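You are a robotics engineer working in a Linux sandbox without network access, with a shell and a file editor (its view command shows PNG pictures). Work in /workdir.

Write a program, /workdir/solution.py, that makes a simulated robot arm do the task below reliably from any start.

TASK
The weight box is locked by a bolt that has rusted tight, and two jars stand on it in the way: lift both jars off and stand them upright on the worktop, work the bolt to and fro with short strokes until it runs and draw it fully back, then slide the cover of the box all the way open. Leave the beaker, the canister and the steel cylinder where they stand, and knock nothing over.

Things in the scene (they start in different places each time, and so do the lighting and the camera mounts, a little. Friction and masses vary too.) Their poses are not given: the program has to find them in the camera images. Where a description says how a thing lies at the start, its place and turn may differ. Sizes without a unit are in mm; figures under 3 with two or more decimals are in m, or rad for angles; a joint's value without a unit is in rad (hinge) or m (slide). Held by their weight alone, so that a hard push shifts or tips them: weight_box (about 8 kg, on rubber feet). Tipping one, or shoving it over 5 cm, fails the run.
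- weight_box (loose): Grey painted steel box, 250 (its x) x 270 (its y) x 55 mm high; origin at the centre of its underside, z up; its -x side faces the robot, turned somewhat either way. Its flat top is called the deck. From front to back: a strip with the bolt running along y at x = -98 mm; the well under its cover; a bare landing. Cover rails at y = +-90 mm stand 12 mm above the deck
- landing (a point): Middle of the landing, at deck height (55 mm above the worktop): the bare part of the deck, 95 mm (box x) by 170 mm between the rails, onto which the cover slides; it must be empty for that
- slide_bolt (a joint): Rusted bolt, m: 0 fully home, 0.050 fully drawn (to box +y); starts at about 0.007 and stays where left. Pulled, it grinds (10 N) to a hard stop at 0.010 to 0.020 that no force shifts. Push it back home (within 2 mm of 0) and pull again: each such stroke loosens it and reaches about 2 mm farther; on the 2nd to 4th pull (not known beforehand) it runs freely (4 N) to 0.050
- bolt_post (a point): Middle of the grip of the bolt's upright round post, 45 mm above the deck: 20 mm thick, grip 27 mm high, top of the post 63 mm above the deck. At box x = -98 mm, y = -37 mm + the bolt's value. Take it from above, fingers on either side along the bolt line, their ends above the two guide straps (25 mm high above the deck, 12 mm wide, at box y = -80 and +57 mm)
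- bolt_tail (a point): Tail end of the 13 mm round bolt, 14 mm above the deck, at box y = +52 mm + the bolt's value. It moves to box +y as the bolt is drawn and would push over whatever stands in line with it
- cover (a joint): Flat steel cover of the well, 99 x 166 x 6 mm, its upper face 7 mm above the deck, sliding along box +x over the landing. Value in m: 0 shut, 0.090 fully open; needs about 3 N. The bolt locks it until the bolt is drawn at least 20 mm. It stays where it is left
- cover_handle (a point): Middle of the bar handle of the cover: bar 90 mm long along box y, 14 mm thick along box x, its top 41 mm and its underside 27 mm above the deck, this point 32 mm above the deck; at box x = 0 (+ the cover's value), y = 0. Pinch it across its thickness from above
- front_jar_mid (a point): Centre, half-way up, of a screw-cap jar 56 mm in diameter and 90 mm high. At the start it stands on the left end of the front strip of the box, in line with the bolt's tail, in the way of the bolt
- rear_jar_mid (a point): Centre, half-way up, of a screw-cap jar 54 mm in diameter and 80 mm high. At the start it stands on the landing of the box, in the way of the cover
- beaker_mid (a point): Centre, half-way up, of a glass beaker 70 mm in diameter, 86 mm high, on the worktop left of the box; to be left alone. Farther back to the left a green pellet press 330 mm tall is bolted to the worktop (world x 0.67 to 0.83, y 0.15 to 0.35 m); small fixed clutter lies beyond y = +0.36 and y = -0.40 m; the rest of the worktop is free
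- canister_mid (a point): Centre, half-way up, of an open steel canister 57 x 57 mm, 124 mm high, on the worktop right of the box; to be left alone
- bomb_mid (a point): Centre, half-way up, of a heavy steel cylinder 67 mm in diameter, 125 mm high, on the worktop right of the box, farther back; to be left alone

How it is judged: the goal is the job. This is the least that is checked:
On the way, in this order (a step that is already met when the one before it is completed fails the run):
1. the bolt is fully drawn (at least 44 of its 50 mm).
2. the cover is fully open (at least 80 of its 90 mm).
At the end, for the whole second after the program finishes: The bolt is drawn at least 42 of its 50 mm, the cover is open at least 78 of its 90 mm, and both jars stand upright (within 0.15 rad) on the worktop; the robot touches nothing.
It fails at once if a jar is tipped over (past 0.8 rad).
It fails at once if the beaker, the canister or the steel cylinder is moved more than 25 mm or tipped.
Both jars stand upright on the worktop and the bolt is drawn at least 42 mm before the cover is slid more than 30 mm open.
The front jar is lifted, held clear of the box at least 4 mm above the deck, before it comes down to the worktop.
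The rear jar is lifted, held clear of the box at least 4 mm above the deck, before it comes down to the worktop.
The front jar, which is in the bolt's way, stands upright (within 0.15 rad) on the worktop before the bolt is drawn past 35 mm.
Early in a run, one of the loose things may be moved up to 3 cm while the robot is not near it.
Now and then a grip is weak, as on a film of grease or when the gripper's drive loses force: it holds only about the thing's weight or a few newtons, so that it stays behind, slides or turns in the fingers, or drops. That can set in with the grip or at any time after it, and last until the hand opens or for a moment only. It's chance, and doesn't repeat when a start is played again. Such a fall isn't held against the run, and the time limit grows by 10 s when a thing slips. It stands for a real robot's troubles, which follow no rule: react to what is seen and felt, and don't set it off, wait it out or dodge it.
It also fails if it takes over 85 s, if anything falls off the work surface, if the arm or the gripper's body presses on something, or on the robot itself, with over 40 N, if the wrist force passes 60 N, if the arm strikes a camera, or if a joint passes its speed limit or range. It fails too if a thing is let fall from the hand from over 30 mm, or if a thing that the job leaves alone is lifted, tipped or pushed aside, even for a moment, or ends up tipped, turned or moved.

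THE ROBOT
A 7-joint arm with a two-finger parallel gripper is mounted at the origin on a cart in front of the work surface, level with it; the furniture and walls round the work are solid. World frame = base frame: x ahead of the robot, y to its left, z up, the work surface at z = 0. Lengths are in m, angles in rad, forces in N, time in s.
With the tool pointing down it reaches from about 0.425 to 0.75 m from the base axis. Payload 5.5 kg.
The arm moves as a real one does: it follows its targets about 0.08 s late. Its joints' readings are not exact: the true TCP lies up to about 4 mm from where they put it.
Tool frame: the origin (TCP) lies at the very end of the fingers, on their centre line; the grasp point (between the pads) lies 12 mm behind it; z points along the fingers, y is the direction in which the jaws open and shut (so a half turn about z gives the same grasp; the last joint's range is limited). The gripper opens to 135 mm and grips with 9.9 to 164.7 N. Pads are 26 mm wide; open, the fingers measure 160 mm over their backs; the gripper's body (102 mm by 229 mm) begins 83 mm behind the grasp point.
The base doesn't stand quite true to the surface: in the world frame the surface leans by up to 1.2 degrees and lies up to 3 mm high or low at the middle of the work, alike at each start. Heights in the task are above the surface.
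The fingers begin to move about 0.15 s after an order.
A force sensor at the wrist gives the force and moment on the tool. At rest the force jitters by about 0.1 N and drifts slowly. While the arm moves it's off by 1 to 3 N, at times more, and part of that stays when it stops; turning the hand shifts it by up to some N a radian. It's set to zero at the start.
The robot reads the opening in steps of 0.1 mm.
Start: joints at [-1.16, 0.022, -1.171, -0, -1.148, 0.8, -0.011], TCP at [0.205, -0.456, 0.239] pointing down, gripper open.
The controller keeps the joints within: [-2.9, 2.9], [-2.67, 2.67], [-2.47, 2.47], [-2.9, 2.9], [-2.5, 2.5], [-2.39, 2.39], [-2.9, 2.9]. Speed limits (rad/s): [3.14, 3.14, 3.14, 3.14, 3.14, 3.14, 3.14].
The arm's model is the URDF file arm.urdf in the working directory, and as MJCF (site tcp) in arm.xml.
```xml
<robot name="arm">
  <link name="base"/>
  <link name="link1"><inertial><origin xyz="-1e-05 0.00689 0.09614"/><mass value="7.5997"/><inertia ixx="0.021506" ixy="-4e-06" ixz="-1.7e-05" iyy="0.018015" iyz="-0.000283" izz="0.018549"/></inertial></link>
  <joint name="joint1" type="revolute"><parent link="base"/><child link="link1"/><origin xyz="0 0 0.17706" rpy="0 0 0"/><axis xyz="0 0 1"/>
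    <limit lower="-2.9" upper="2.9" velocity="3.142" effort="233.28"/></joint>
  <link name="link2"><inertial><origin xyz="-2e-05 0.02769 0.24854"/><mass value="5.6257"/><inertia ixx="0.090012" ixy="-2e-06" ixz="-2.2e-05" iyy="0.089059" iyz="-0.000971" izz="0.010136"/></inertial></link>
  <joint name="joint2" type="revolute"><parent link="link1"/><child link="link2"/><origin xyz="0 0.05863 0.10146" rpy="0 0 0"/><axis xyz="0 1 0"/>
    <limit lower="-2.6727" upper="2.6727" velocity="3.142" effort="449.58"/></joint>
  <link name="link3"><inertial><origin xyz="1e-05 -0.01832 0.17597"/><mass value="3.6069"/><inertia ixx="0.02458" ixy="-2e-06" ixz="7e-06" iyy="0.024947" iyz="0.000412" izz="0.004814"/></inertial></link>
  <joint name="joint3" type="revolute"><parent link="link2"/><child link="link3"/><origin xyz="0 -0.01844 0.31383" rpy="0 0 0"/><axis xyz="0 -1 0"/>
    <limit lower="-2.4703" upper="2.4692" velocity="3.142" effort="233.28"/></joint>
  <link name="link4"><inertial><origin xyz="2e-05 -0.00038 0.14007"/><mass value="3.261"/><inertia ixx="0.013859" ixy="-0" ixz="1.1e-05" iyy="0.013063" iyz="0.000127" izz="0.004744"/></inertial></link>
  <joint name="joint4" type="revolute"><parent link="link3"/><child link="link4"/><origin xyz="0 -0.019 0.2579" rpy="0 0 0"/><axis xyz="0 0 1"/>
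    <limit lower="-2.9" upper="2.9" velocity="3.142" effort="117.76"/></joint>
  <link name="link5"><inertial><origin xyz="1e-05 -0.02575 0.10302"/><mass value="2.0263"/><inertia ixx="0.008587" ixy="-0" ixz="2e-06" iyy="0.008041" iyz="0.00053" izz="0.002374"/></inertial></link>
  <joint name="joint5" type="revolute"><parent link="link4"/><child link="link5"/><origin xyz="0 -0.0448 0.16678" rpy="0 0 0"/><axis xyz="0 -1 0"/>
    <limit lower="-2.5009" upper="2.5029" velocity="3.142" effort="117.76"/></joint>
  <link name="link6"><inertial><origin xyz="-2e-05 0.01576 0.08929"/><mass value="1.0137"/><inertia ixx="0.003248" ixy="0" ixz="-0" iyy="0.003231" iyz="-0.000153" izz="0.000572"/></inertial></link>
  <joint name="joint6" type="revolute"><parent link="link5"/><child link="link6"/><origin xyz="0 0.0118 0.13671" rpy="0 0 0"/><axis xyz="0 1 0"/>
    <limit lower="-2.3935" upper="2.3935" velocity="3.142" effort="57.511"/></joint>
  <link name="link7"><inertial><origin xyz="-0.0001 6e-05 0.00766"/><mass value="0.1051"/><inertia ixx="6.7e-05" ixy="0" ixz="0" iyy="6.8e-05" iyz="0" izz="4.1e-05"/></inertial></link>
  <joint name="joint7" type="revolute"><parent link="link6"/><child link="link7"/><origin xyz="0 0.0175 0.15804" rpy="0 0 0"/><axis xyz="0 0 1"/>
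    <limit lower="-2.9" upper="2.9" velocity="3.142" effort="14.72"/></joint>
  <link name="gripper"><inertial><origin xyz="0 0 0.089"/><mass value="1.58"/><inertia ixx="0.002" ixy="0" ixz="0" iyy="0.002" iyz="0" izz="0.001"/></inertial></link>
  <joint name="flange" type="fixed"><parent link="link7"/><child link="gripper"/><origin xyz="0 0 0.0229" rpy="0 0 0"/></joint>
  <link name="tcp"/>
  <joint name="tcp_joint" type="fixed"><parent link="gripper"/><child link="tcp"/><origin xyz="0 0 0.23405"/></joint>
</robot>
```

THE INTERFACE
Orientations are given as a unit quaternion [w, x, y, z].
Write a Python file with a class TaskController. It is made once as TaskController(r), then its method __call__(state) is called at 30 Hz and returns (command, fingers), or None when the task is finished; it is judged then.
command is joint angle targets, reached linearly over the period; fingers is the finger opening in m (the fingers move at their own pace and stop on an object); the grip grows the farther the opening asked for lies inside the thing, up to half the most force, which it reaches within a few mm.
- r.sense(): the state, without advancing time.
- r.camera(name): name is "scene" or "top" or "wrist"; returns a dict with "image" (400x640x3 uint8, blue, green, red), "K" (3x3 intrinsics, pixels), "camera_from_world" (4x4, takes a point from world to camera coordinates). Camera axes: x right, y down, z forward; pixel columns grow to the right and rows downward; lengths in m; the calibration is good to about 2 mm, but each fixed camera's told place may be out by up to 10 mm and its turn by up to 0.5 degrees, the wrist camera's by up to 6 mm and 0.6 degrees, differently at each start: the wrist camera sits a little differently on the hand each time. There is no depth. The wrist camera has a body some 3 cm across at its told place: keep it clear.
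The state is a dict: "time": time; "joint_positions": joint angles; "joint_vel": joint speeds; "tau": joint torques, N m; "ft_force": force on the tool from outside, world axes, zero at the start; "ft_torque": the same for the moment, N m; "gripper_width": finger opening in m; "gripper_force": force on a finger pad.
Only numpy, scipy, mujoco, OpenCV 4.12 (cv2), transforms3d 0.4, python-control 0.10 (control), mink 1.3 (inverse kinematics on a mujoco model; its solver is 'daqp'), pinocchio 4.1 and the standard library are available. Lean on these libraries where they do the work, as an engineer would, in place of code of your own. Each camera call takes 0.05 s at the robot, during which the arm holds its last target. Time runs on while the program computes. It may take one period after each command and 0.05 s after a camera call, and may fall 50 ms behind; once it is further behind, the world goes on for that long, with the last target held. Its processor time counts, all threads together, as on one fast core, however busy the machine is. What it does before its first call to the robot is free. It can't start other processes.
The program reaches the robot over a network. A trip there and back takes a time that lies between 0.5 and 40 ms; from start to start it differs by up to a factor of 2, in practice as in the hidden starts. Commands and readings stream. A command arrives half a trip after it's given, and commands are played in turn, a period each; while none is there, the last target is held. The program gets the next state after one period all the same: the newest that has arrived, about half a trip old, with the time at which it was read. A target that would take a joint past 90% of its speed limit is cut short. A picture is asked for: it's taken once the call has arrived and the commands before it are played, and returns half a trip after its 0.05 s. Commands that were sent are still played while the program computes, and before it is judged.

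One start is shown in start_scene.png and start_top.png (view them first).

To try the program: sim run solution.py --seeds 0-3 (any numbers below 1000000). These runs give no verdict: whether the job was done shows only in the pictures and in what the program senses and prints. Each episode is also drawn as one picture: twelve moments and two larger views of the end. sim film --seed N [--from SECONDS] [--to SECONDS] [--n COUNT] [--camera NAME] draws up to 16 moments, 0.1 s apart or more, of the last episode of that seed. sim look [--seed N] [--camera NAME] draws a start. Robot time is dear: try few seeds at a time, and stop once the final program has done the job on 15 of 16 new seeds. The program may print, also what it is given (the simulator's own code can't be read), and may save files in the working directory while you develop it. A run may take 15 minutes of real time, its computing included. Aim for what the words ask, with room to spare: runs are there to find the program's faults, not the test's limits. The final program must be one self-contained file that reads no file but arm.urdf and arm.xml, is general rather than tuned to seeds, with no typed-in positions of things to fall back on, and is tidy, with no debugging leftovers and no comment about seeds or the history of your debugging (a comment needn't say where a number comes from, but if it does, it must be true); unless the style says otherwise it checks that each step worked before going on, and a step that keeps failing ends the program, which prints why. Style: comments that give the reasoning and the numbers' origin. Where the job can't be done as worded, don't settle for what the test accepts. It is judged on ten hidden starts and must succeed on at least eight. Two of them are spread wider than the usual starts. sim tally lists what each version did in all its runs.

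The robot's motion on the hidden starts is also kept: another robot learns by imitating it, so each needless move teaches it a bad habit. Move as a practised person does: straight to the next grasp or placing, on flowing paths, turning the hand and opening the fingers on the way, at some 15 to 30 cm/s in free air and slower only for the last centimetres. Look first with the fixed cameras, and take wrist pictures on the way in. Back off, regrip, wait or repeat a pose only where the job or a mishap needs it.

View /workdir/start_scene.png

View /workdir/start_top.png

```bash
cd /workdir; ls -la; cat arm.xml; sim --help; nproc; python -V
```

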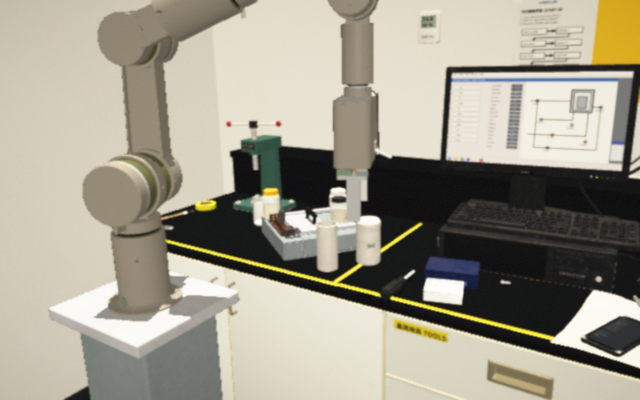

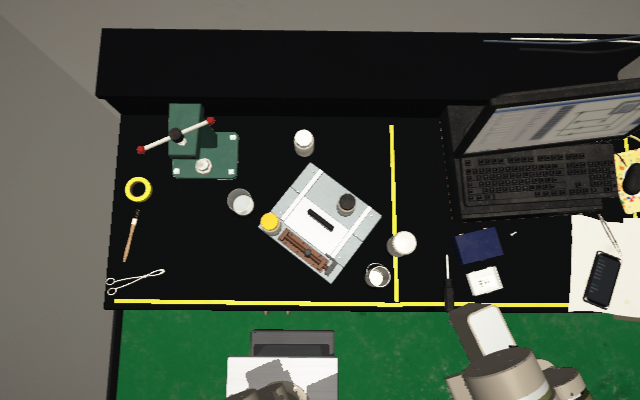

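```text
total 608
drwxr-xr-x  3 agent agent   4096 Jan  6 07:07 .
drwxr-xr-x 23 root  root    4096 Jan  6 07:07 ..
-rw-r--r--  1 agent agent   3487 Jan  1  1970 arm.urdf
-rw-r--r--  1 agent agent   2418 Jan  1  1970 arm.xml
drwxr-xr-x  2 agent agent   4096 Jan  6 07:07 pics
-rw-r--r--  1 agent agent 319342 Jan  1  1970 start_scene.png
-rw-r--r--  1 agent agent 279604 Jan  1  1970 start_top.png
<mujoco model="arm">
  <compiler angle="radian" eulerseq="XYZ"/>
  <worldbody>
    <body name="link1" pos="0 0 0.17706" euler="0 0 0">
      <joint name="joint1" axis="0 0 1" range="-2.9 2.9" armature="1.71"/>
      <inertial pos="-1e-05 0.00689 0.09614" mass="7.5997" fullinertia="0.021506 0.018015 0.018549 -4e-06 -1.7e-05 -0.000283"/>
      <body name="link2" pos="0 0.05863 0.10146" euler="0 0 0">
        <joint name="joint2" axis="0 1 0" range="-2.6727 2.6727" armature="3.37"/>
        <inertial pos="-2e-05 0.02769 0.24854" mass="5.6257" fullinertia="0.090012 0.089059 0.010136 -2e-06 -2.2e-05 -0.000971"/>
        <body name="link3" pos="0 -0.01844 0.31383" euler="0 0 0">
          <joint name="joint3" axis="0 -1 0" range="-2.4703 2.4692" armature="1.45"/>
          <inertial pos="1e-05 -0.01832 0.17597" mass="3.6069" fullinertia="0.02458 0.024947 0.004814 -2e-06 7e-06 0.000412"/>
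          <body name="link4" pos="0 -0.019 0.2579" euler="0 0 0">
            <joint name="joint4" axis="0 0 1" range="-2.9 2.9" armature="2.5"/>
            <inertial pos="2e-05 -0.00038 0.14007" mass="3.261" fullinertia="0.013859 0.013063 0.004744 -0 1.1e-05 0.000127"/>
            <body name="link5" pos="0 -0.0448 0.16678" euler="0 0 0">
              <joint name="joint5" axis="0 -1 0" range="-2.5009 2.5029" armature="1.46"/>
              <inertial pos="1e-05 -0.02575 0.10302" mass="2.0263" fullinertia="0.008587 0.008041 0.002374 -0 2e-06 0.00053"/>
              <body name="link6" pos="0 0.0118 0.13671" euler="0 0 0">
                <joint name="joint6" axis="0 1 0" range="-2.3935 2.3935" armature="0.541"/>
                <inertial pos="-2e-05 0.01576 0.08929" mass="1.0137" fullinertia="0.003248 0.003231 0.000572 0 -0 -0.000153"/>
                <body name="link7" pos="0 0.0175 0.15804" euler="0 0 0">
                  <joint name="joint7" axis="0 0 1" range="-2.9 2.9" armature="0.133"/>
                  <inertial pos="-0.0001 6e-05 0.00766" mass="0.1051" fullinertia="6.7e-05 6.8e-05 4.1e-05 0 0 0"/>
                  <body name="gripper" pos="0 0 0.0229" euler="0 0 0">
                    <inertial pos="0 0 0.089" mass="1.58" diaginertia="0.002 0.002 0.001"/>
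                    <site name="tcp" pos="0 0 0.23405"/>
                  </body>
                </body>
              </body>
            </body>
          </body>
        </body>
      </body>
    </body>
  </worldbody>
</mujoco>usage: sim [-h] {run,look,film,tally} ...

positional arguments:
  {run,look,film,tally}

options:
  -h, --help            show this help message and exit
4
Python 3.13.15
```

```bash
cd /workdir; for c in run look film tally; do sim $c --help; done; ls pics; for s in 0 1 2 3; do sim look --seed $s --camera top; done; ls pics
```

```text
usage: sim run [-h] [--seeds SEEDS] [--film] program

positional arguments:
  program

options:
  -h, --help     show this help message and exit
  --seeds SEEDS
  --film
usage: sim look [-h] [--seed SEED] [--camera CAMERA]

options:
  -h, --help       show this help message and exit
  --seed SEED
  --camera CAMERA
usage: sim film [-h] [--seed SEED] [--from START] [--to STOP] [--n N]
                [--camera CAMERA]

options:
  -h, --help       show this help message and exit
  --seed SEED
  --from START
  --to STOP
  --n N
  --camera CAMERA
usage: sim tally [-h] [program]

positional arguments:
  program

options:
  -h, --help  show this help message and exit
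picture: /workdir/pics/look_1.png
picture: /workdir/pics/look_2.png
picture: /workdir/pics/look_3.png
picture: /workdir/pics/look_4.png
look_1.png
look_2.png
look_3.png
look_4.png
```

```bash
cd /workdir; mkdir -p dev data; cat > dev/cap.py <<'E'
import numpy as np, pickle, time, os
class TaskController:
    def __init__(s, r):
        s.r=r
    def __call__(s, st):
        d={n:s.r.camera(n) for n in ("top","scene","wrist")}
        d['st']=st
        n=len([f for f in os.listdir('/workdir/data') if f.startswith('cap')])
        pickle.dump(d,open('/workdir/data/cap_%d.pkl'%time.time_ns(),'wb'))
        np.set_printoptions(precision=4,suppress=True)
        print(st)
        for k in ("top","scene","wrist"): print(k,d[k]['K'],np.linalg.inv(d[k]['camera_from_world']))
        return None
E
sim run dev/cap.py --seeds 0-0; ls data pics
python -c "
import cv2,numpy as np
a=[cv2.imread(f'pics/look_{i}.png') for i in range(1,5)];print(a[0].shape)
cv2.imwrite('pics/m.png',np.vstack([np.hstack(a[:2]),np.hstack(a[2:])]))"
```

View /workdir/pics/m.png

```text
seed 0: ran (1.52 s)
  peaks (forces smoothed over 0.04 s; joint_speed as a share of its limit): {'wrist_N': 0.03, 'joint_speed': 0.0}
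  printed:
    {'time': 0.0, 'joint_positions': array([-1.1604,  0.023 , -1.1716,  0.0001, -1.1481,  0.8002, -0.0114]), 'joint_vel': array([-0.0008, -0.0003, -0.0008, -0.    ,  0.0007,  0.0014,  0.0001]), 'tau': array([  0.0605, -53.8599,  39.7836,  -1.7336,   3.943 ,   0.0654,
             0.0221]), 'ft_force': array([0., 0., 0.]), 'ft_torque': array([-0.0025, -0.0016, -0.0038]), 'gripper_force': 0.0, 'gripper_width': 0.13517700000000002}
    top [[463.133    0.     316.96  ]
     [  0.     463.133  203.5216]
     [  0.       0.       1.    ]] [[-0.0077 -0.9786  0.2056  0.3302]
     [-0.9998  0.0036 -0.02   -0.0473]
     [ 0.0188 -0.2057 -0.9784  1.3726]
     [ 0.      0.      0.      1.    ]]
    scene [[527.1642   0.     315.0968]
     [  0.     527.1642 200.2572]
     [  0.       0.       1.    ]] [[ 0.568  -0.2295  0.7904 -0.7134]
     [-0.8229 -0.1416  0.5503 -1.0067]
     [-0.0144 -0.963  -0.2693  0.5257]
     [ 0.      0.      0.      1.    ]]
    wrist [[342.3861   0.     318.3217]
     [  0.     342.3861 200.1254]
     [  0.       0.       1.    ]] [[ 0.9126  0.3902  0.1219  0.1721]
     [ 0.4088 -0.8707 -0.2734 -0.3662]
     [-0.0006  0.2993 -0.9541  0.4315]
     [ 0.      0.      0.      1.    ]]
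1 run
data:
cap_1799219318680335380.pkl

pics:
look_1.png
look_2.png
look_3.png
look_4.png
(400, 640, 3)
```

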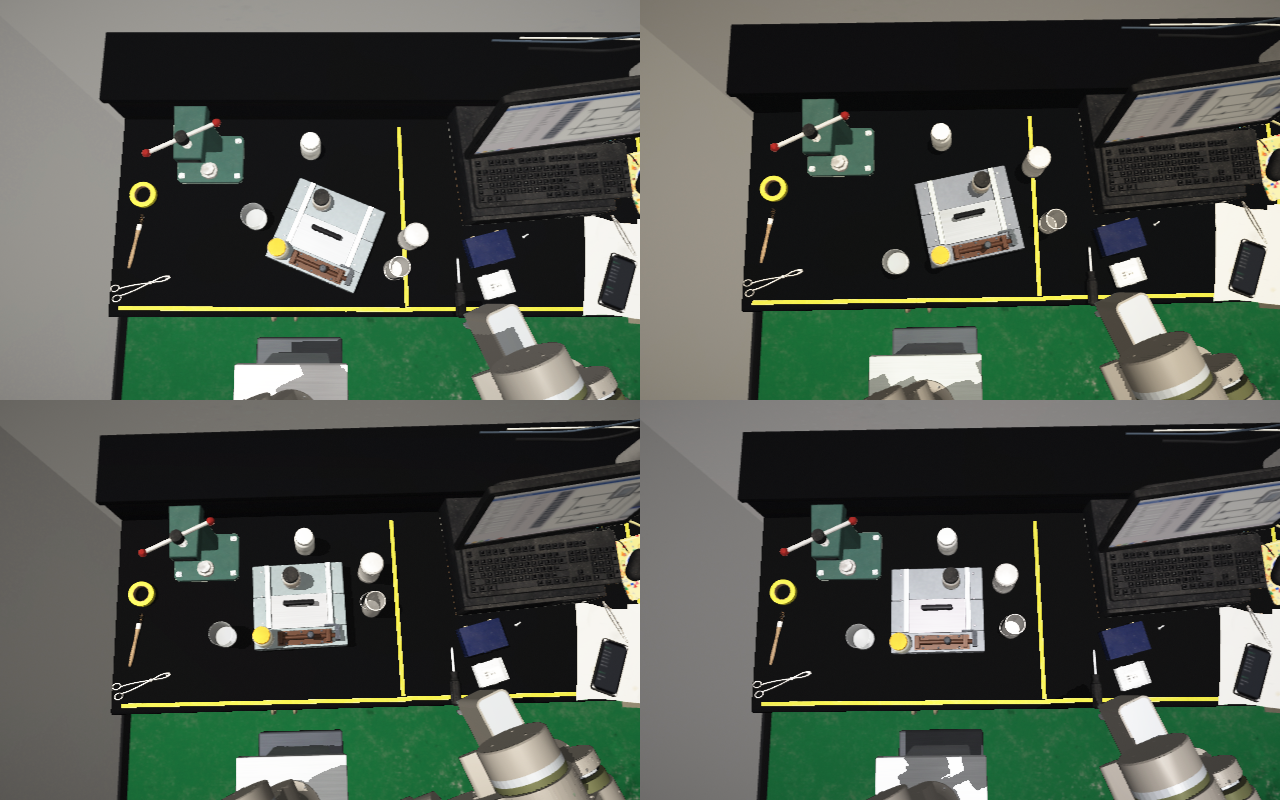

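```bash
cd /workdir; cat > dev/z.py <<'E'
import pickle,glob,cv2,numpy as np,mujoco
d=pickle.load(open(sorted(glob.glob('data/cap*'))[0],'rb'))
a=cv2.resize(d['top']['image'][120:320,220:450],None,fx=5,fy=5,interpolation=cv2.INTER_CUBIC)
cv2.imwrite('pics/a.png',a)
cv2.imwrite('pics/b.png',np.vstack([d['wrist']['image'],cv2.resize(d['scene']['image'][160:300,220:444],(640,400),interpolation=cv2.INTER_CUBIC)]))
m=mujoco.MjModel.from_xml_path('arm.xml');D=mujoco.MjData(m);D.qpos[:]=d['st']['joint_positions'];mujoco.mj_kinematics(m,D)
T=np.eye(4);T[:3,:3]=D.site_xmat[0].reshape(3,3);T[:3,3]=D.site_xpos[0]
np.set_printoptions(precision=4,suppress=True)
print(T);print(np.linalg.inv(T)@np.linalg.inv(d['wrist']['camera_from_world']))
E
python dev/z.py
```

View /workdir/pics/a.png

View /workdir/pics/b.png

```text
[[-0.4094  0.9123 -0.0005  0.2046]
 [ 0.9123  0.4094  0.0012 -0.4558]
 [ 0.0013  0.0001 -1.      0.238 ]
 [ 0.      0.      0.      1.    ]]
[[-0.0007 -0.9538 -0.3006  0.0953]
 [ 1.     -0.0004 -0.0008  0.007 ]
 [ 0.0007 -0.3006  0.9538 -0.1935]
 [ 0.      0.      0.      1.    ]]
```

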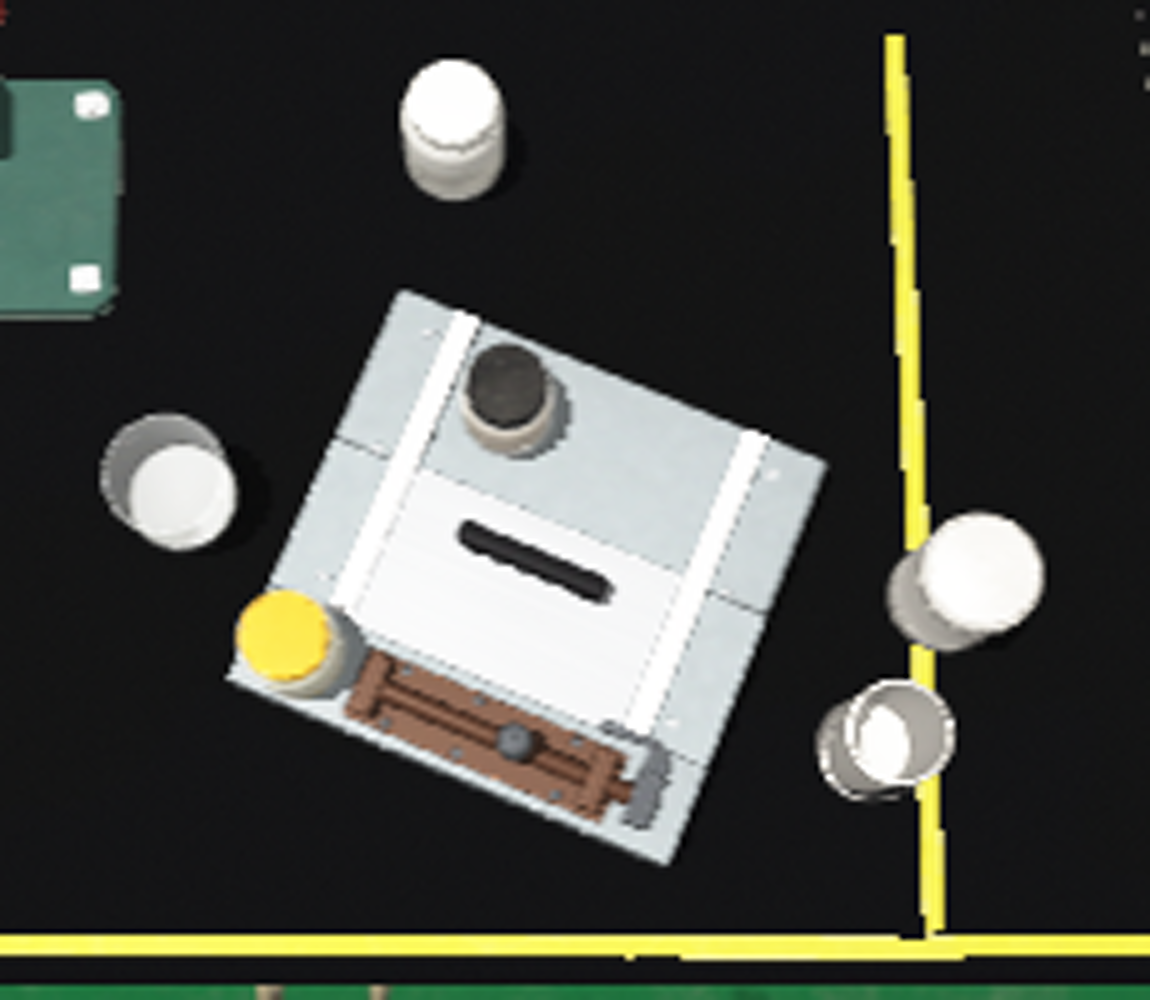

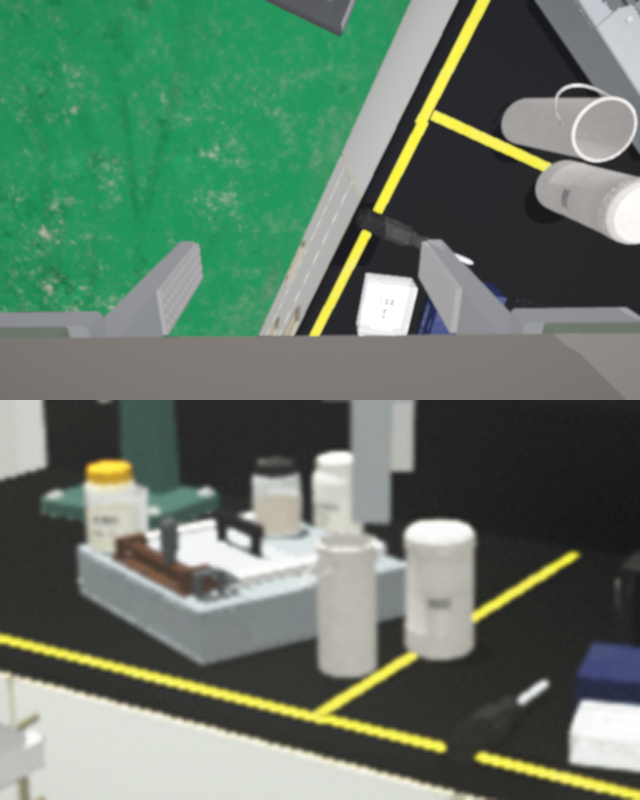

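```bash
cd /workdir; for s in $(seq 4 23); do sim look --seed $s --camera top >/dev/null; done
python -c "
import cv2,numpy as np
a=[cv2.imread(f'pics/look_{i}.png')[80:330,130:490] for i in range(5,25)]
cv2.imwrite('pics/m.png',np.vstack([np.hstack(a[i*4:i*4+4]) for i in range(5)]))"
```

View /workdir/pics/m.png

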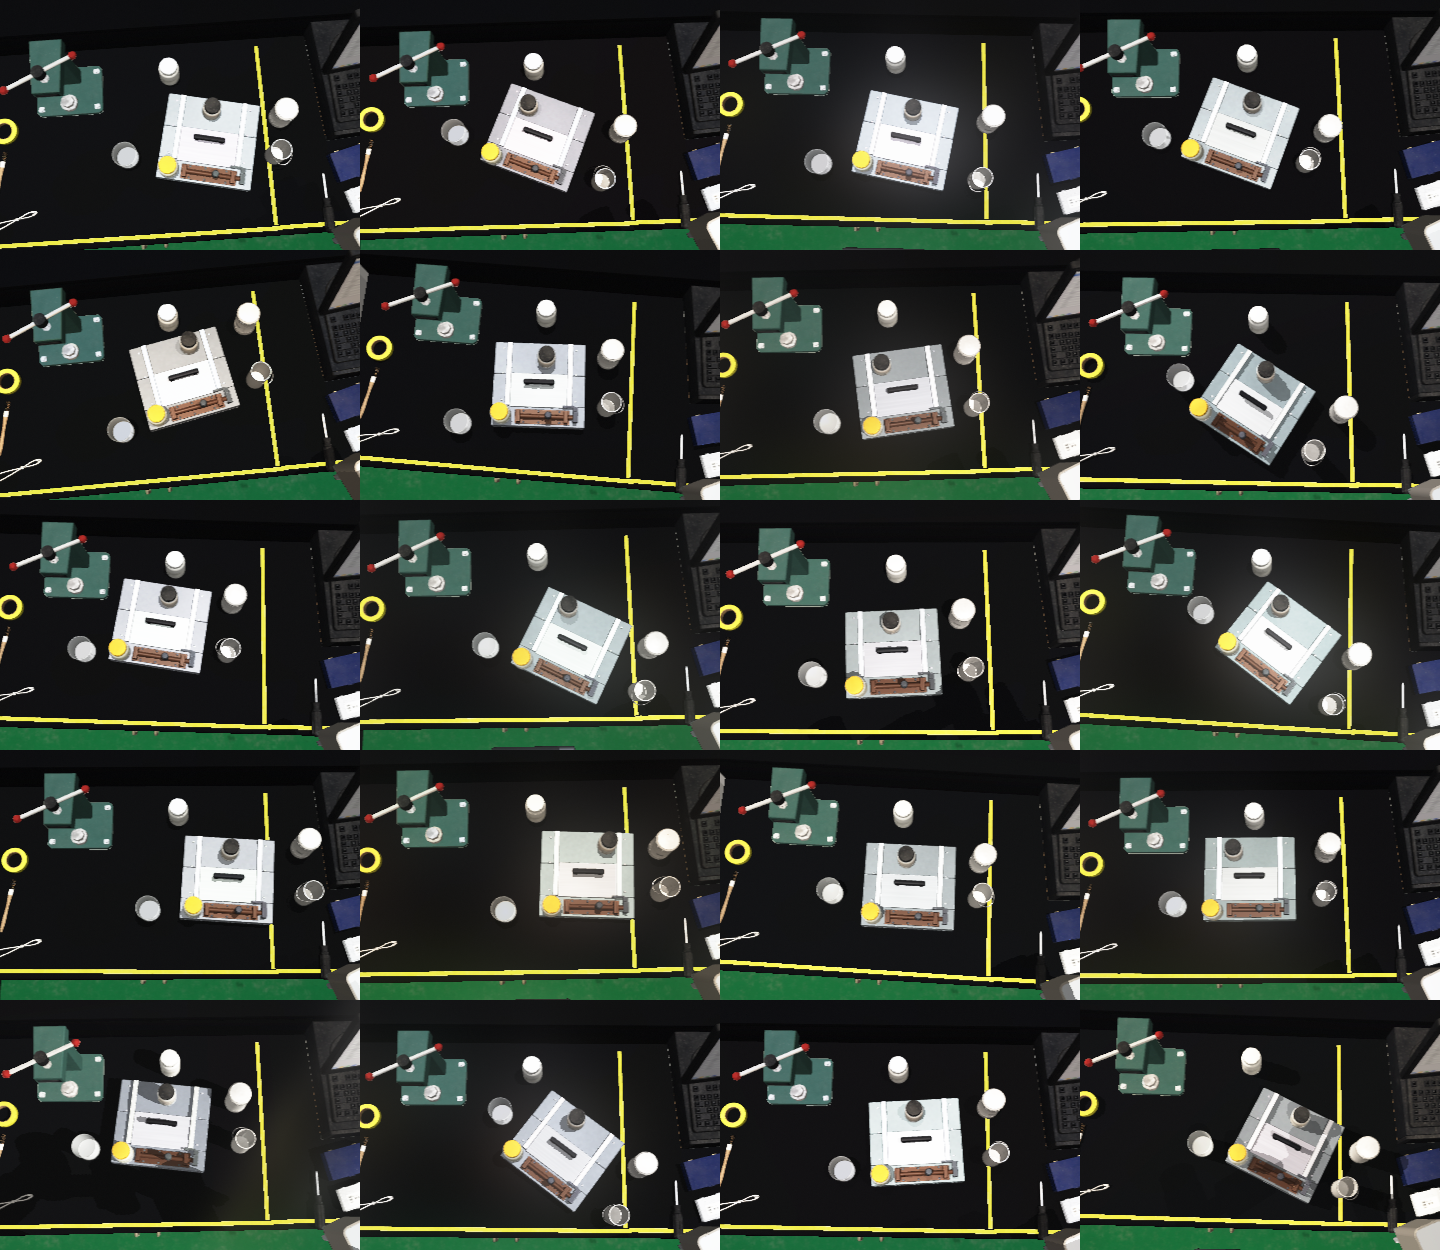

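```bash
cd /workdir; rm data/*; cat > dev/survey.py <<'E'
import numpy as np, pickle, time, mujoco, mink
def down(yaw):
    c,s=np.cos(yaw),np.sin(yaw); return np.array([[c,s,0],[s,-c,0],[0,0,-1.]])
class TaskController:
    def __init__(s, r):
        s.r=r; s.m=mujoco.MjModel.from_xml_path('arm.xml'); s.c=mink.Configuration(s.m)
        s.ft=mink.FrameTask('tcp','site',1.0,0.5); s.pt=mink.PostureTask(s.m,np.array([0,0,0,1e-2,0,1e-2,0]))
        s.g=s.run(); s.log=[]; s.pics=[]
    def __call__(s, st):
        s.st=st
        o=next(s.g,None)
        if o: s.log.append((st,o))
        return o
    def pic(s,n):
        d=s.r.camera(n); d['name']=n; d['st']=s.r.sense(); s.pics.append(d)
    def ik(s,p,y):
        s.ft.set_target(mink.SE3.from_rotation_and_translation(mink.SO3.from_matrix(down(y)),p))
        for i in range(3): s.c.integrate_inplace(mink.solve_ik(s.c,[s.ft,s.pt],1.,'daqp',1e-6),1.)
        return s.c.q.copy()
    def run(s):
        q=s.st['joint_positions']; s.c.update(q); s.pt.set_target(q)
        T=s.c.get_transform_frame_to_world('tcp','site').as_matrix()
        x=np.r_[T[:3,3],np.arctan2(T[1,0],T[0,0])]
        for n in ('top','scene','wrist'): s.pic(n)
        for g,w,t in [((.5,-.15,.24,np.pi),.135,1.8),((.62,-.03,.19,np.pi),.09,1.),((.56,0.0,.18,np.pi*1.5),.05,1.3),((.48,0.03,.17,np.pi),.05,1.3)]:
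            g=np.array(g);n=int(t*30)
            for i in range(1,n+9):
                u=min(i/n,1);u=u**3*(10-15*u+6*u*u);y=x+(g-x)*u
                yield s.ik(y[:3],y[3]),w
                if i==int(n*.7): s.pic('wrist')
            x=g; s.pic('wrist')
        s.pic('top');s.pic('scene')
        pickle.dump((s.log,s.pics),open('/workdir/data/sv_%d.pkl'%time.time_ns(),'wb'))
E
sim run dev/survey.py --seeds 11,20,8 || sim run dev/survey.py --seeds 20-21; ls data
```

```text
seed 11: ran (8.74 s)
  peaks (forces smoothed over 0.04 s; joint_speed as a share of its limit): {'wrist_N': 5.33, 'joint_speed': 0.74}
seed 20: ran (8.6 s)
  peaks (forces smoothed over 0.04 s; joint_speed as a share of its limit): {'wrist_N': 5.33, 'joint_speed': 0.74}
seed 8: ran (8.75 s)
  peaks (forces smoothed over 0.04 s; joint_speed as a share of its limit): {'wrist_N': 5.33, 'joint_speed': 0.74}
seed 8 drawn, picture: /workdir/pics/film_4_8.png
seed 11 drawn, picture: /workdir/pics/film_4_11.png
seed 20 drawn, picture: /workdir/pics/film_4_20.png
3 run
sv_1799219480533821862.pkl
sv_1799219482682397724.pkl
sv_1799219484959047235.pkl
```

```bash
cd /workdir; cat > dev/z.py <<'E'
import pickle,glob,cv2,numpy as np,mujoco
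np.set_printoptions(precision=4,suppress=True,linewidth=160)
m=mujoco.MjModel.from_xml_path('arm.xml');D=mujoco.MjData(m)
def fk(q):
    D.qpos[:]=q;mujoco.mj_kinematics(m,D)
    T=np.eye(4);T[:3,:3]=D.site_xmat[0].reshape(3,3);T[:3,3]=D.site_xpos[0];return T
for k,f in enumerate(sorted(glob.glob('data/sv*'))):
    log,pics=pickle.load(open(f,'rb'))
    w=[p for p in pics if p['name']=='wrist']
    for p in w:
        X=np.linalg.inv(fk(p['st']['joint_positions']))@np.linalg.inv(p['camera_from_world'])
        print(round(p['st']['time'],3),X[:3,3],cv2.Rodrigues(X[:3,:3])[0].ravel(),p['st']['gripper_width'],p['st']['ft_force'],p['K'][0,0],p['K'][:2,2])
    a=[p['image'] for p in w]+[pics[-2]['image']]
    cv2.imwrite(f'pics/s{k}.png',np.vstack([np.hstack(a[i*2:i*2+2]) for i in (0,1,2,4)]))
for st,o in log[30:80]: print(round(st['time'],3),(fk(o[0])[:3,3]),fk(st['joint_positions'])[:3,3],st['ft_force'])
print(log[-1][1])
E
python dev/z.py
```

View /workdir/pics/s0.png

View /workdir/pics/s1.png

```text
0.183 [ 0.0953  0.007  -0.1935] [-0.239  -0.2402  1.558 ] 0.13517700000000002 [ 0.0303  0.0732 -0.0138] 342.3861341798642 [318.3217 200.1254]
1.475 [ 0.1022 -0.0018 -0.1934] [-0.2353 -0.2464  1.5971] 0.135054 [5.2292 4.2536 1.419 ] 342.3861341798642 [318.3217 200.1254]
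2.375 [ 0.0954  0.007  -0.1935] [-0.2391 -0.2403  1.558 ] 0.135054 [-0.8529 -0.5931  0.2648] 342.3861341798642 [318.3217 200.1254]
3.142 [ 0.1041 -0.0019 -0.1974] [-0.2392 -0.2406  1.5583] 0.090036 [ 3.8735  3.7021 -0.6598] 342.3861341798642 [318.3217 200.1254]
3.767 [ 0.0954  0.007  -0.1935] [-0.239  -0.2401  1.558 ] 0.090036 [-0.6635 -0.768   0.329 ] 342.3861341798642 [318.3217 200.1254]
4.733 [ 0.0949  0.0117 -0.1939] [-0.2311 -0.2535  1.6448] 0.050061 [-0.9116 -0.9361 -0.3154] 342.3861341798642 [318.3217 200.1254]
5.467 [ 0.0954  0.0069 -0.1934] [-0.2391 -0.2402  1.5583] 0.050061 [-0.1757 -1.6572  0.2871] 342.3861341798642 [318.3217 200.1254]
6.433 [ 0.0919 -0.0044 -0.1939] [-0.2465 -0.227   1.4713] 0.050061 [-3.0581 -0.7705  0.3008] 342.3861341798642 [318.3217 200.1254]
7.167 [ 0.0953  0.007  -0.1935] [-0.239  -0.2402  1.5579] 0.050061 [-0.6973 -0.7296  0.049 ] 342.3861341798642 [318.3217 200.1254]
0.208 [ 0.0953  0.007  -0.1934] [-0.239  -0.2402  1.558 ] 0.13517700000000002 [-0.0156  0.0233  0.0733] 342.3861341798642 [318.3217 200.1254]
1.517 [ 0.1033 -0.0032 -0.1934] [-0.2348 -0.2475  1.6033] 0.135054 [6.5808 6.2774 0.5207] 342.3861341798642 [318.3217 200.1254]
2.425 [ 0.0954  0.007  -0.1935] [-0.2391 -0.2403  1.558 ] 0.135054 [ 0.4251 -0.0254  0.3815] 342.3861341798642 [318.3217 200.1254]
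3.208 [ 0.1051 -0.0029 -0.1979] [-0.2393 -0.2407  1.5583] 0.090036 [ 3.8005  3.6345 -1.6386] 342.3861341798642 [318.3217 200.1254]
3.85 [ 0.0954  0.007  -0.1934] [-0.239  -0.2401  1.558 ] 0.090036 [ 0.5321 -0.0556  0.1303] 342.3861341798642 [318.3217 200.1254]
4.825 [ 0.0949  0.0117 -0.1939] [-0.2311 -0.2535  1.6448] 0.050061 [-1.399   1.3233 -0.419 ] 342.3861341798642 [318.3217 200.1254]
5.567 [ 0.0954  0.0069 -0.1934] [-0.2391 -0.2402  1.5583] 0.050061 [0.2496 0.4745 0.0469] 342.3861341798642 [318.3217 200.1254]
6.542 [ 0.0919 -0.0044 -0.1939] [-0.2465 -0.227   1.4713] 0.050061 [-1.4664  1.179  -0.331 ] 342.3861341798642 [318.3217 200.1254]
7.292 [ 0.0953  0.007  -0.1935] [-0.2391 -0.2402  1.5579] 0.050061 [0.2442 0.0501 0.3105] 342.3861341798642 [318.3217 200.1254]
0.208 [ 0.0953  0.007  -0.1934] [-0.239  -0.2402  1.558 ] 0.13517700000000002 [-0.006   0.0444 -0.053 ] 342.3861341798642 [318.3217 200.1254]
1.525 [ 0.1042 -0.0044 -0.1935] [-0.2344 -0.2485  1.6086] 0.135054 [5.7931 6.0846 0.3315] 342.3861341798642 [318.3217 200.1254]
2.433 [ 0.0954  0.007  -0.1935] [-0.2391 -0.2403  1.558 ] 0.135054 [ 1.1646  0.1129 -0.0691] 342.3861341798642 [318.3217 200.1254]
3.208 [ 0.1041 -0.0019 -0.1974] [-0.2392 -0.2406  1.5583] 0.090036 [ 5.3977  4.7447 -0.9867] 342.3861341798642 [318.3217 200.1254]
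3.85 [ 0.0954  0.007  -0.1934] [-0.2389 -0.2401  1.558 ] 0.090036 [ 1.2578  0.0602 -0.2007] 342.3861341798642 [318.3217 200.1254]
4.833 [ 0.0949  0.0122 -0.1939] [-0.2302 -0.255   1.655 ] 0.050061 [0.7323 2.6825 0.5087] 342.3861341798642 [318.3217 200.1254]
5.575 [ 0.0954  0.0069 -0.1934] [-0.2391 -0.2402  1.5583] 0.050061 [ 1.4795  1.4601 -0.0992] 342.3861341798642 [318.3217 200.1254]
6.55 [ 0.0919 -0.0044 -0.1939] [-0.2465 -0.227   1.4713] 0.050061 [ 0.2178  0.8634 -0.6559] 342.3861341798642 [318.3217 200.1254]
7.3 [ 0.0953  0.007  -0.1935] [-0.2391 -0.2402  1.5579] 0.050061 [ 1.2144  0.2801 -0.1811] 342.3861341798642 [318.3217 200.1254]
1.208 [ 0.3927 -0.2611  0.2393] [ 0.3531 -0.3046  0.2397] [2.5402 0.0891 0.7307]
1.242 [ 0.4024 -0.251   0.2393] [ 0.3627 -0.2934  0.2396] [ 0.8936  2.2736 -1.463 ]
1.275 [ 0.4118 -0.2413  0.2394] [ 0.3724 -0.2825  0.2397] [ 1.653   1.0181 -0.4141]
1.308 [ 0.4209 -0.2318  0.2395] [ 0.3821 -0.2718  0.2398] [1.997  0.9079 0.0611]
1.342 [ 0.4297 -0.2228  0.2395] [ 0.3917 -0.2614  0.2399] [3.5809 1.0471 0.3959]
1.375 [ 0.438  -0.2142  0.2396] [ 0.4012 -0.2513  0.24  ] [1.9539 0.2864 0.242 ]
1.408 [ 0.4459 -0.206   0.2396] [ 0.4104 -0.2415  0.2401] [-0.0375  0.0937 -0.6376]
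1.442 [ 0.4533 -0.1984  0.2397] [ 0.4194 -0.232   0.2402] [-0.2556 -0.9112 -0.3902]
1.558 [ 0.4601 -0.1913  0.2397] [ 0.4421 -0.2075  0.24  ] [4.0289 3.8441 0.3695]
1.592 [ 0.4665 -0.1847  0.2398] [ 0.444  -0.2055  0.2401] [-3.2986 -1.8222 -0.6736]
1.625 [ 0.4722 -0.1787  0.2398] [ 0.4478 -0.2023  0.2404] [-1.8677 -2.5057 -0.4942]
1.658 [ 0.4774 -0.1734  0.2398] [ 0.4531 -0.1973  0.2406] [-0.8386 -1.5613  0.075 ]
1.692 [ 0.482  -0.1686  0.2399] [ 0.4592 -0.1914  0.2408] [-0.1275  0.2476  0.1906]
1.725 [ 0.4861 -0.1644  0.2399] [ 0.4653 -0.1853  0.2408] [ 1.1384  0.1549 -0.3899]
1.758 [ 0.4895 -0.1609  0.2399] [ 0.4711 -0.1795  0.2408] [ 2.0518  0.9075 -1.1182]
1.792 [ 0.4924 -0.1579  0.2399] [ 0.4764 -0.1742  0.2409] [ 2.669   1.1822 -0.0354]
1.825 [ 0.4948 -0.1554  0.24  ] [ 0.4813 -0.1694  0.2409] [1.0635 1.5085 0.3777]
1.858 [ 0.4966 -0.1535  0.24  ] [ 0.4855 -0.1652  0.241 ] [ 1.5434  1.6155 -0.608 ]
1.892 [ 0.498  -0.1521  0.24  ] [ 0.4892 -0.1616  0.241 ] [1.8284 1.3714 0.1645]
1.925 [ 0.4989 -0.1511  0.24  ] [ 0.4921 -0.1585  0.241 ] [ 2.2733  1.4695 -0.4632]
1.958 [ 0.4995 -0.1505  0.24  ] [ 0.4943 -0.1559  0.2409] [ 2.3559  1.2865 -0.0594]
1.992 [ 0.4999 -0.1501  0.24  ] [ 0.4961 -0.1539  0.2408] [ 1.802   0.7333 -0.1557]
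2.025 [ 0.5  -0.15  0.24] [ 0.4975 -0.1524  0.2406] [ 1.6265  0.9361 -0.3963]
2.058 [ 0.5  -0.15  0.24] [ 0.4985 -0.1513  0.2405] [ 1.6041  0.7972 -0.2726]
2.092 [ 0.5  -0.15  0.24] [ 0.4992 -0.1507  0.2404] [ 1.4971  0.6174 -0.2249]
2.125 [ 0.5  -0.15  0.24] [ 0.4996 -0.1503  0.2404] [ 1.4654  0.5493 -0.1218]
2.158 [ 0.5  -0.15  0.24] [ 0.4998 -0.1501  0.2403] [ 1.487   0.3351 -0.1792]
2.192 [ 0.5  -0.15  0.24] [ 0.4999 -0.1501  0.2403] [ 1.2149  0.2053 -0.0865]
2.225 [ 0.5  -0.15  0.24] [ 0.5    -0.1501  0.2402] [ 1.1953  0.078  -0.0552]
2.258 [ 0.5  -0.15  0.24] [ 0.5    -0.1501  0.2402] [ 1.3114  0.1788 -0.117 ]
2.292 [ 0.5  -0.15  0.24] [ 0.5    -0.1501  0.2402] [ 1.298   0.2758 -0.079 ]
2.325 [ 0.5  -0.15  0.24] [ 0.5    -0.1501  0.2401] [ 1.2052  0.1836 -0.1087]
2.358 [ 0.5  -0.15  0.24] [ 0.5    -0.1501  0.2401] [ 1.2622  0.2581 -0.0915]
2.467 [ 0.5003 -0.1497  0.2399] [ 0.5    -0.1501  0.2401] [ 1.2133  0.1206 -0.1119]
2.5 [ 0.501  -0.149   0.2396] [ 0.5    -0.1501  0.24  ] [ 1.1452  0.2628 -0.0932]
2.533 [ 0.5023 -0.1477  0.239 ] [ 0.5    -0.1501  0.24  ] [ 1.1368  0.2017 -0.0445]
2.567 [ 0.5043 -0.1457  0.2382] [ 0.5001 -0.15    0.24  ] [ 0.7811 -0.2408 -0.1808]
2.6 [ 0.507  -0.143   0.2371] [ 0.5004 -0.1496  0.2398] [ 0.5783 -0.6559 -0.148 ]
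2.633 [ 0.5104 -0.1396  0.2357] [ 0.5009 -0.1487  0.2395] [ 0.6896 -1.2915 -0.4503]
2.667 [ 0.5146 -0.1354  0.2339] [ 0.5016 -0.1471  0.2389] [ 0.4628 -1.4347  0.0944]
2.7 [ 0.5196 -0.1304  0.2318] [ 0.5028 -0.1449  0.2379] [ 0.2045 -1.081   0.403 ]
2.733 [ 0.5252 -0.1248  0.2295] [ 0.5048 -0.142   0.2367] [-2.0144 -0.7027 -0.1705]
2.767 [ 0.5314 -0.1186  0.2269] [ 0.5082 -0.1386  0.2352] [-1.2904 -1.2858  0.3135]
2.8 [ 0.5381 -0.1119  0.2241] [ 0.5127 -0.1345  0.2335] [ 0.454  -1.745   0.3679]
2.833 [ 0.5452 -0.1048  0.2212] [ 0.5181 -0.1297  0.2315] [ 0.932  -2.1515  0.5755]
2.867 [ 0.5525 -0.0975  0.2181] [ 0.5238 -0.1242  0.2293] [ 0.4687 -1.646   0.2675]
2.9 [ 0.56  -0.09   0.215] [ 0.53   -0.1181  0.2267] [-0.5196 -0.8038 -0.0909]
2.933 [ 0.5675 -0.0825  0.2119] [ 0.5366 -0.1115  0.224 ] [ 0.62   -1.672  -0.6045]
2.967 [ 0.5748 -0.0752  0.2088] [ 0.5436 -0.1045  0.221 ] [ 0.8777 -0.6869 -0.3724]
3.0 [ 0.5819 -0.0681  0.2059] [ 0.5509 -0.0972  0.218 ] [ 0.3409 -1.1352 -0.5414]
(array([ 0.0506, -0.1032, -1.4615,  0.    , -0.983 ,  0.8002,  0.0506]), 0.05)
```

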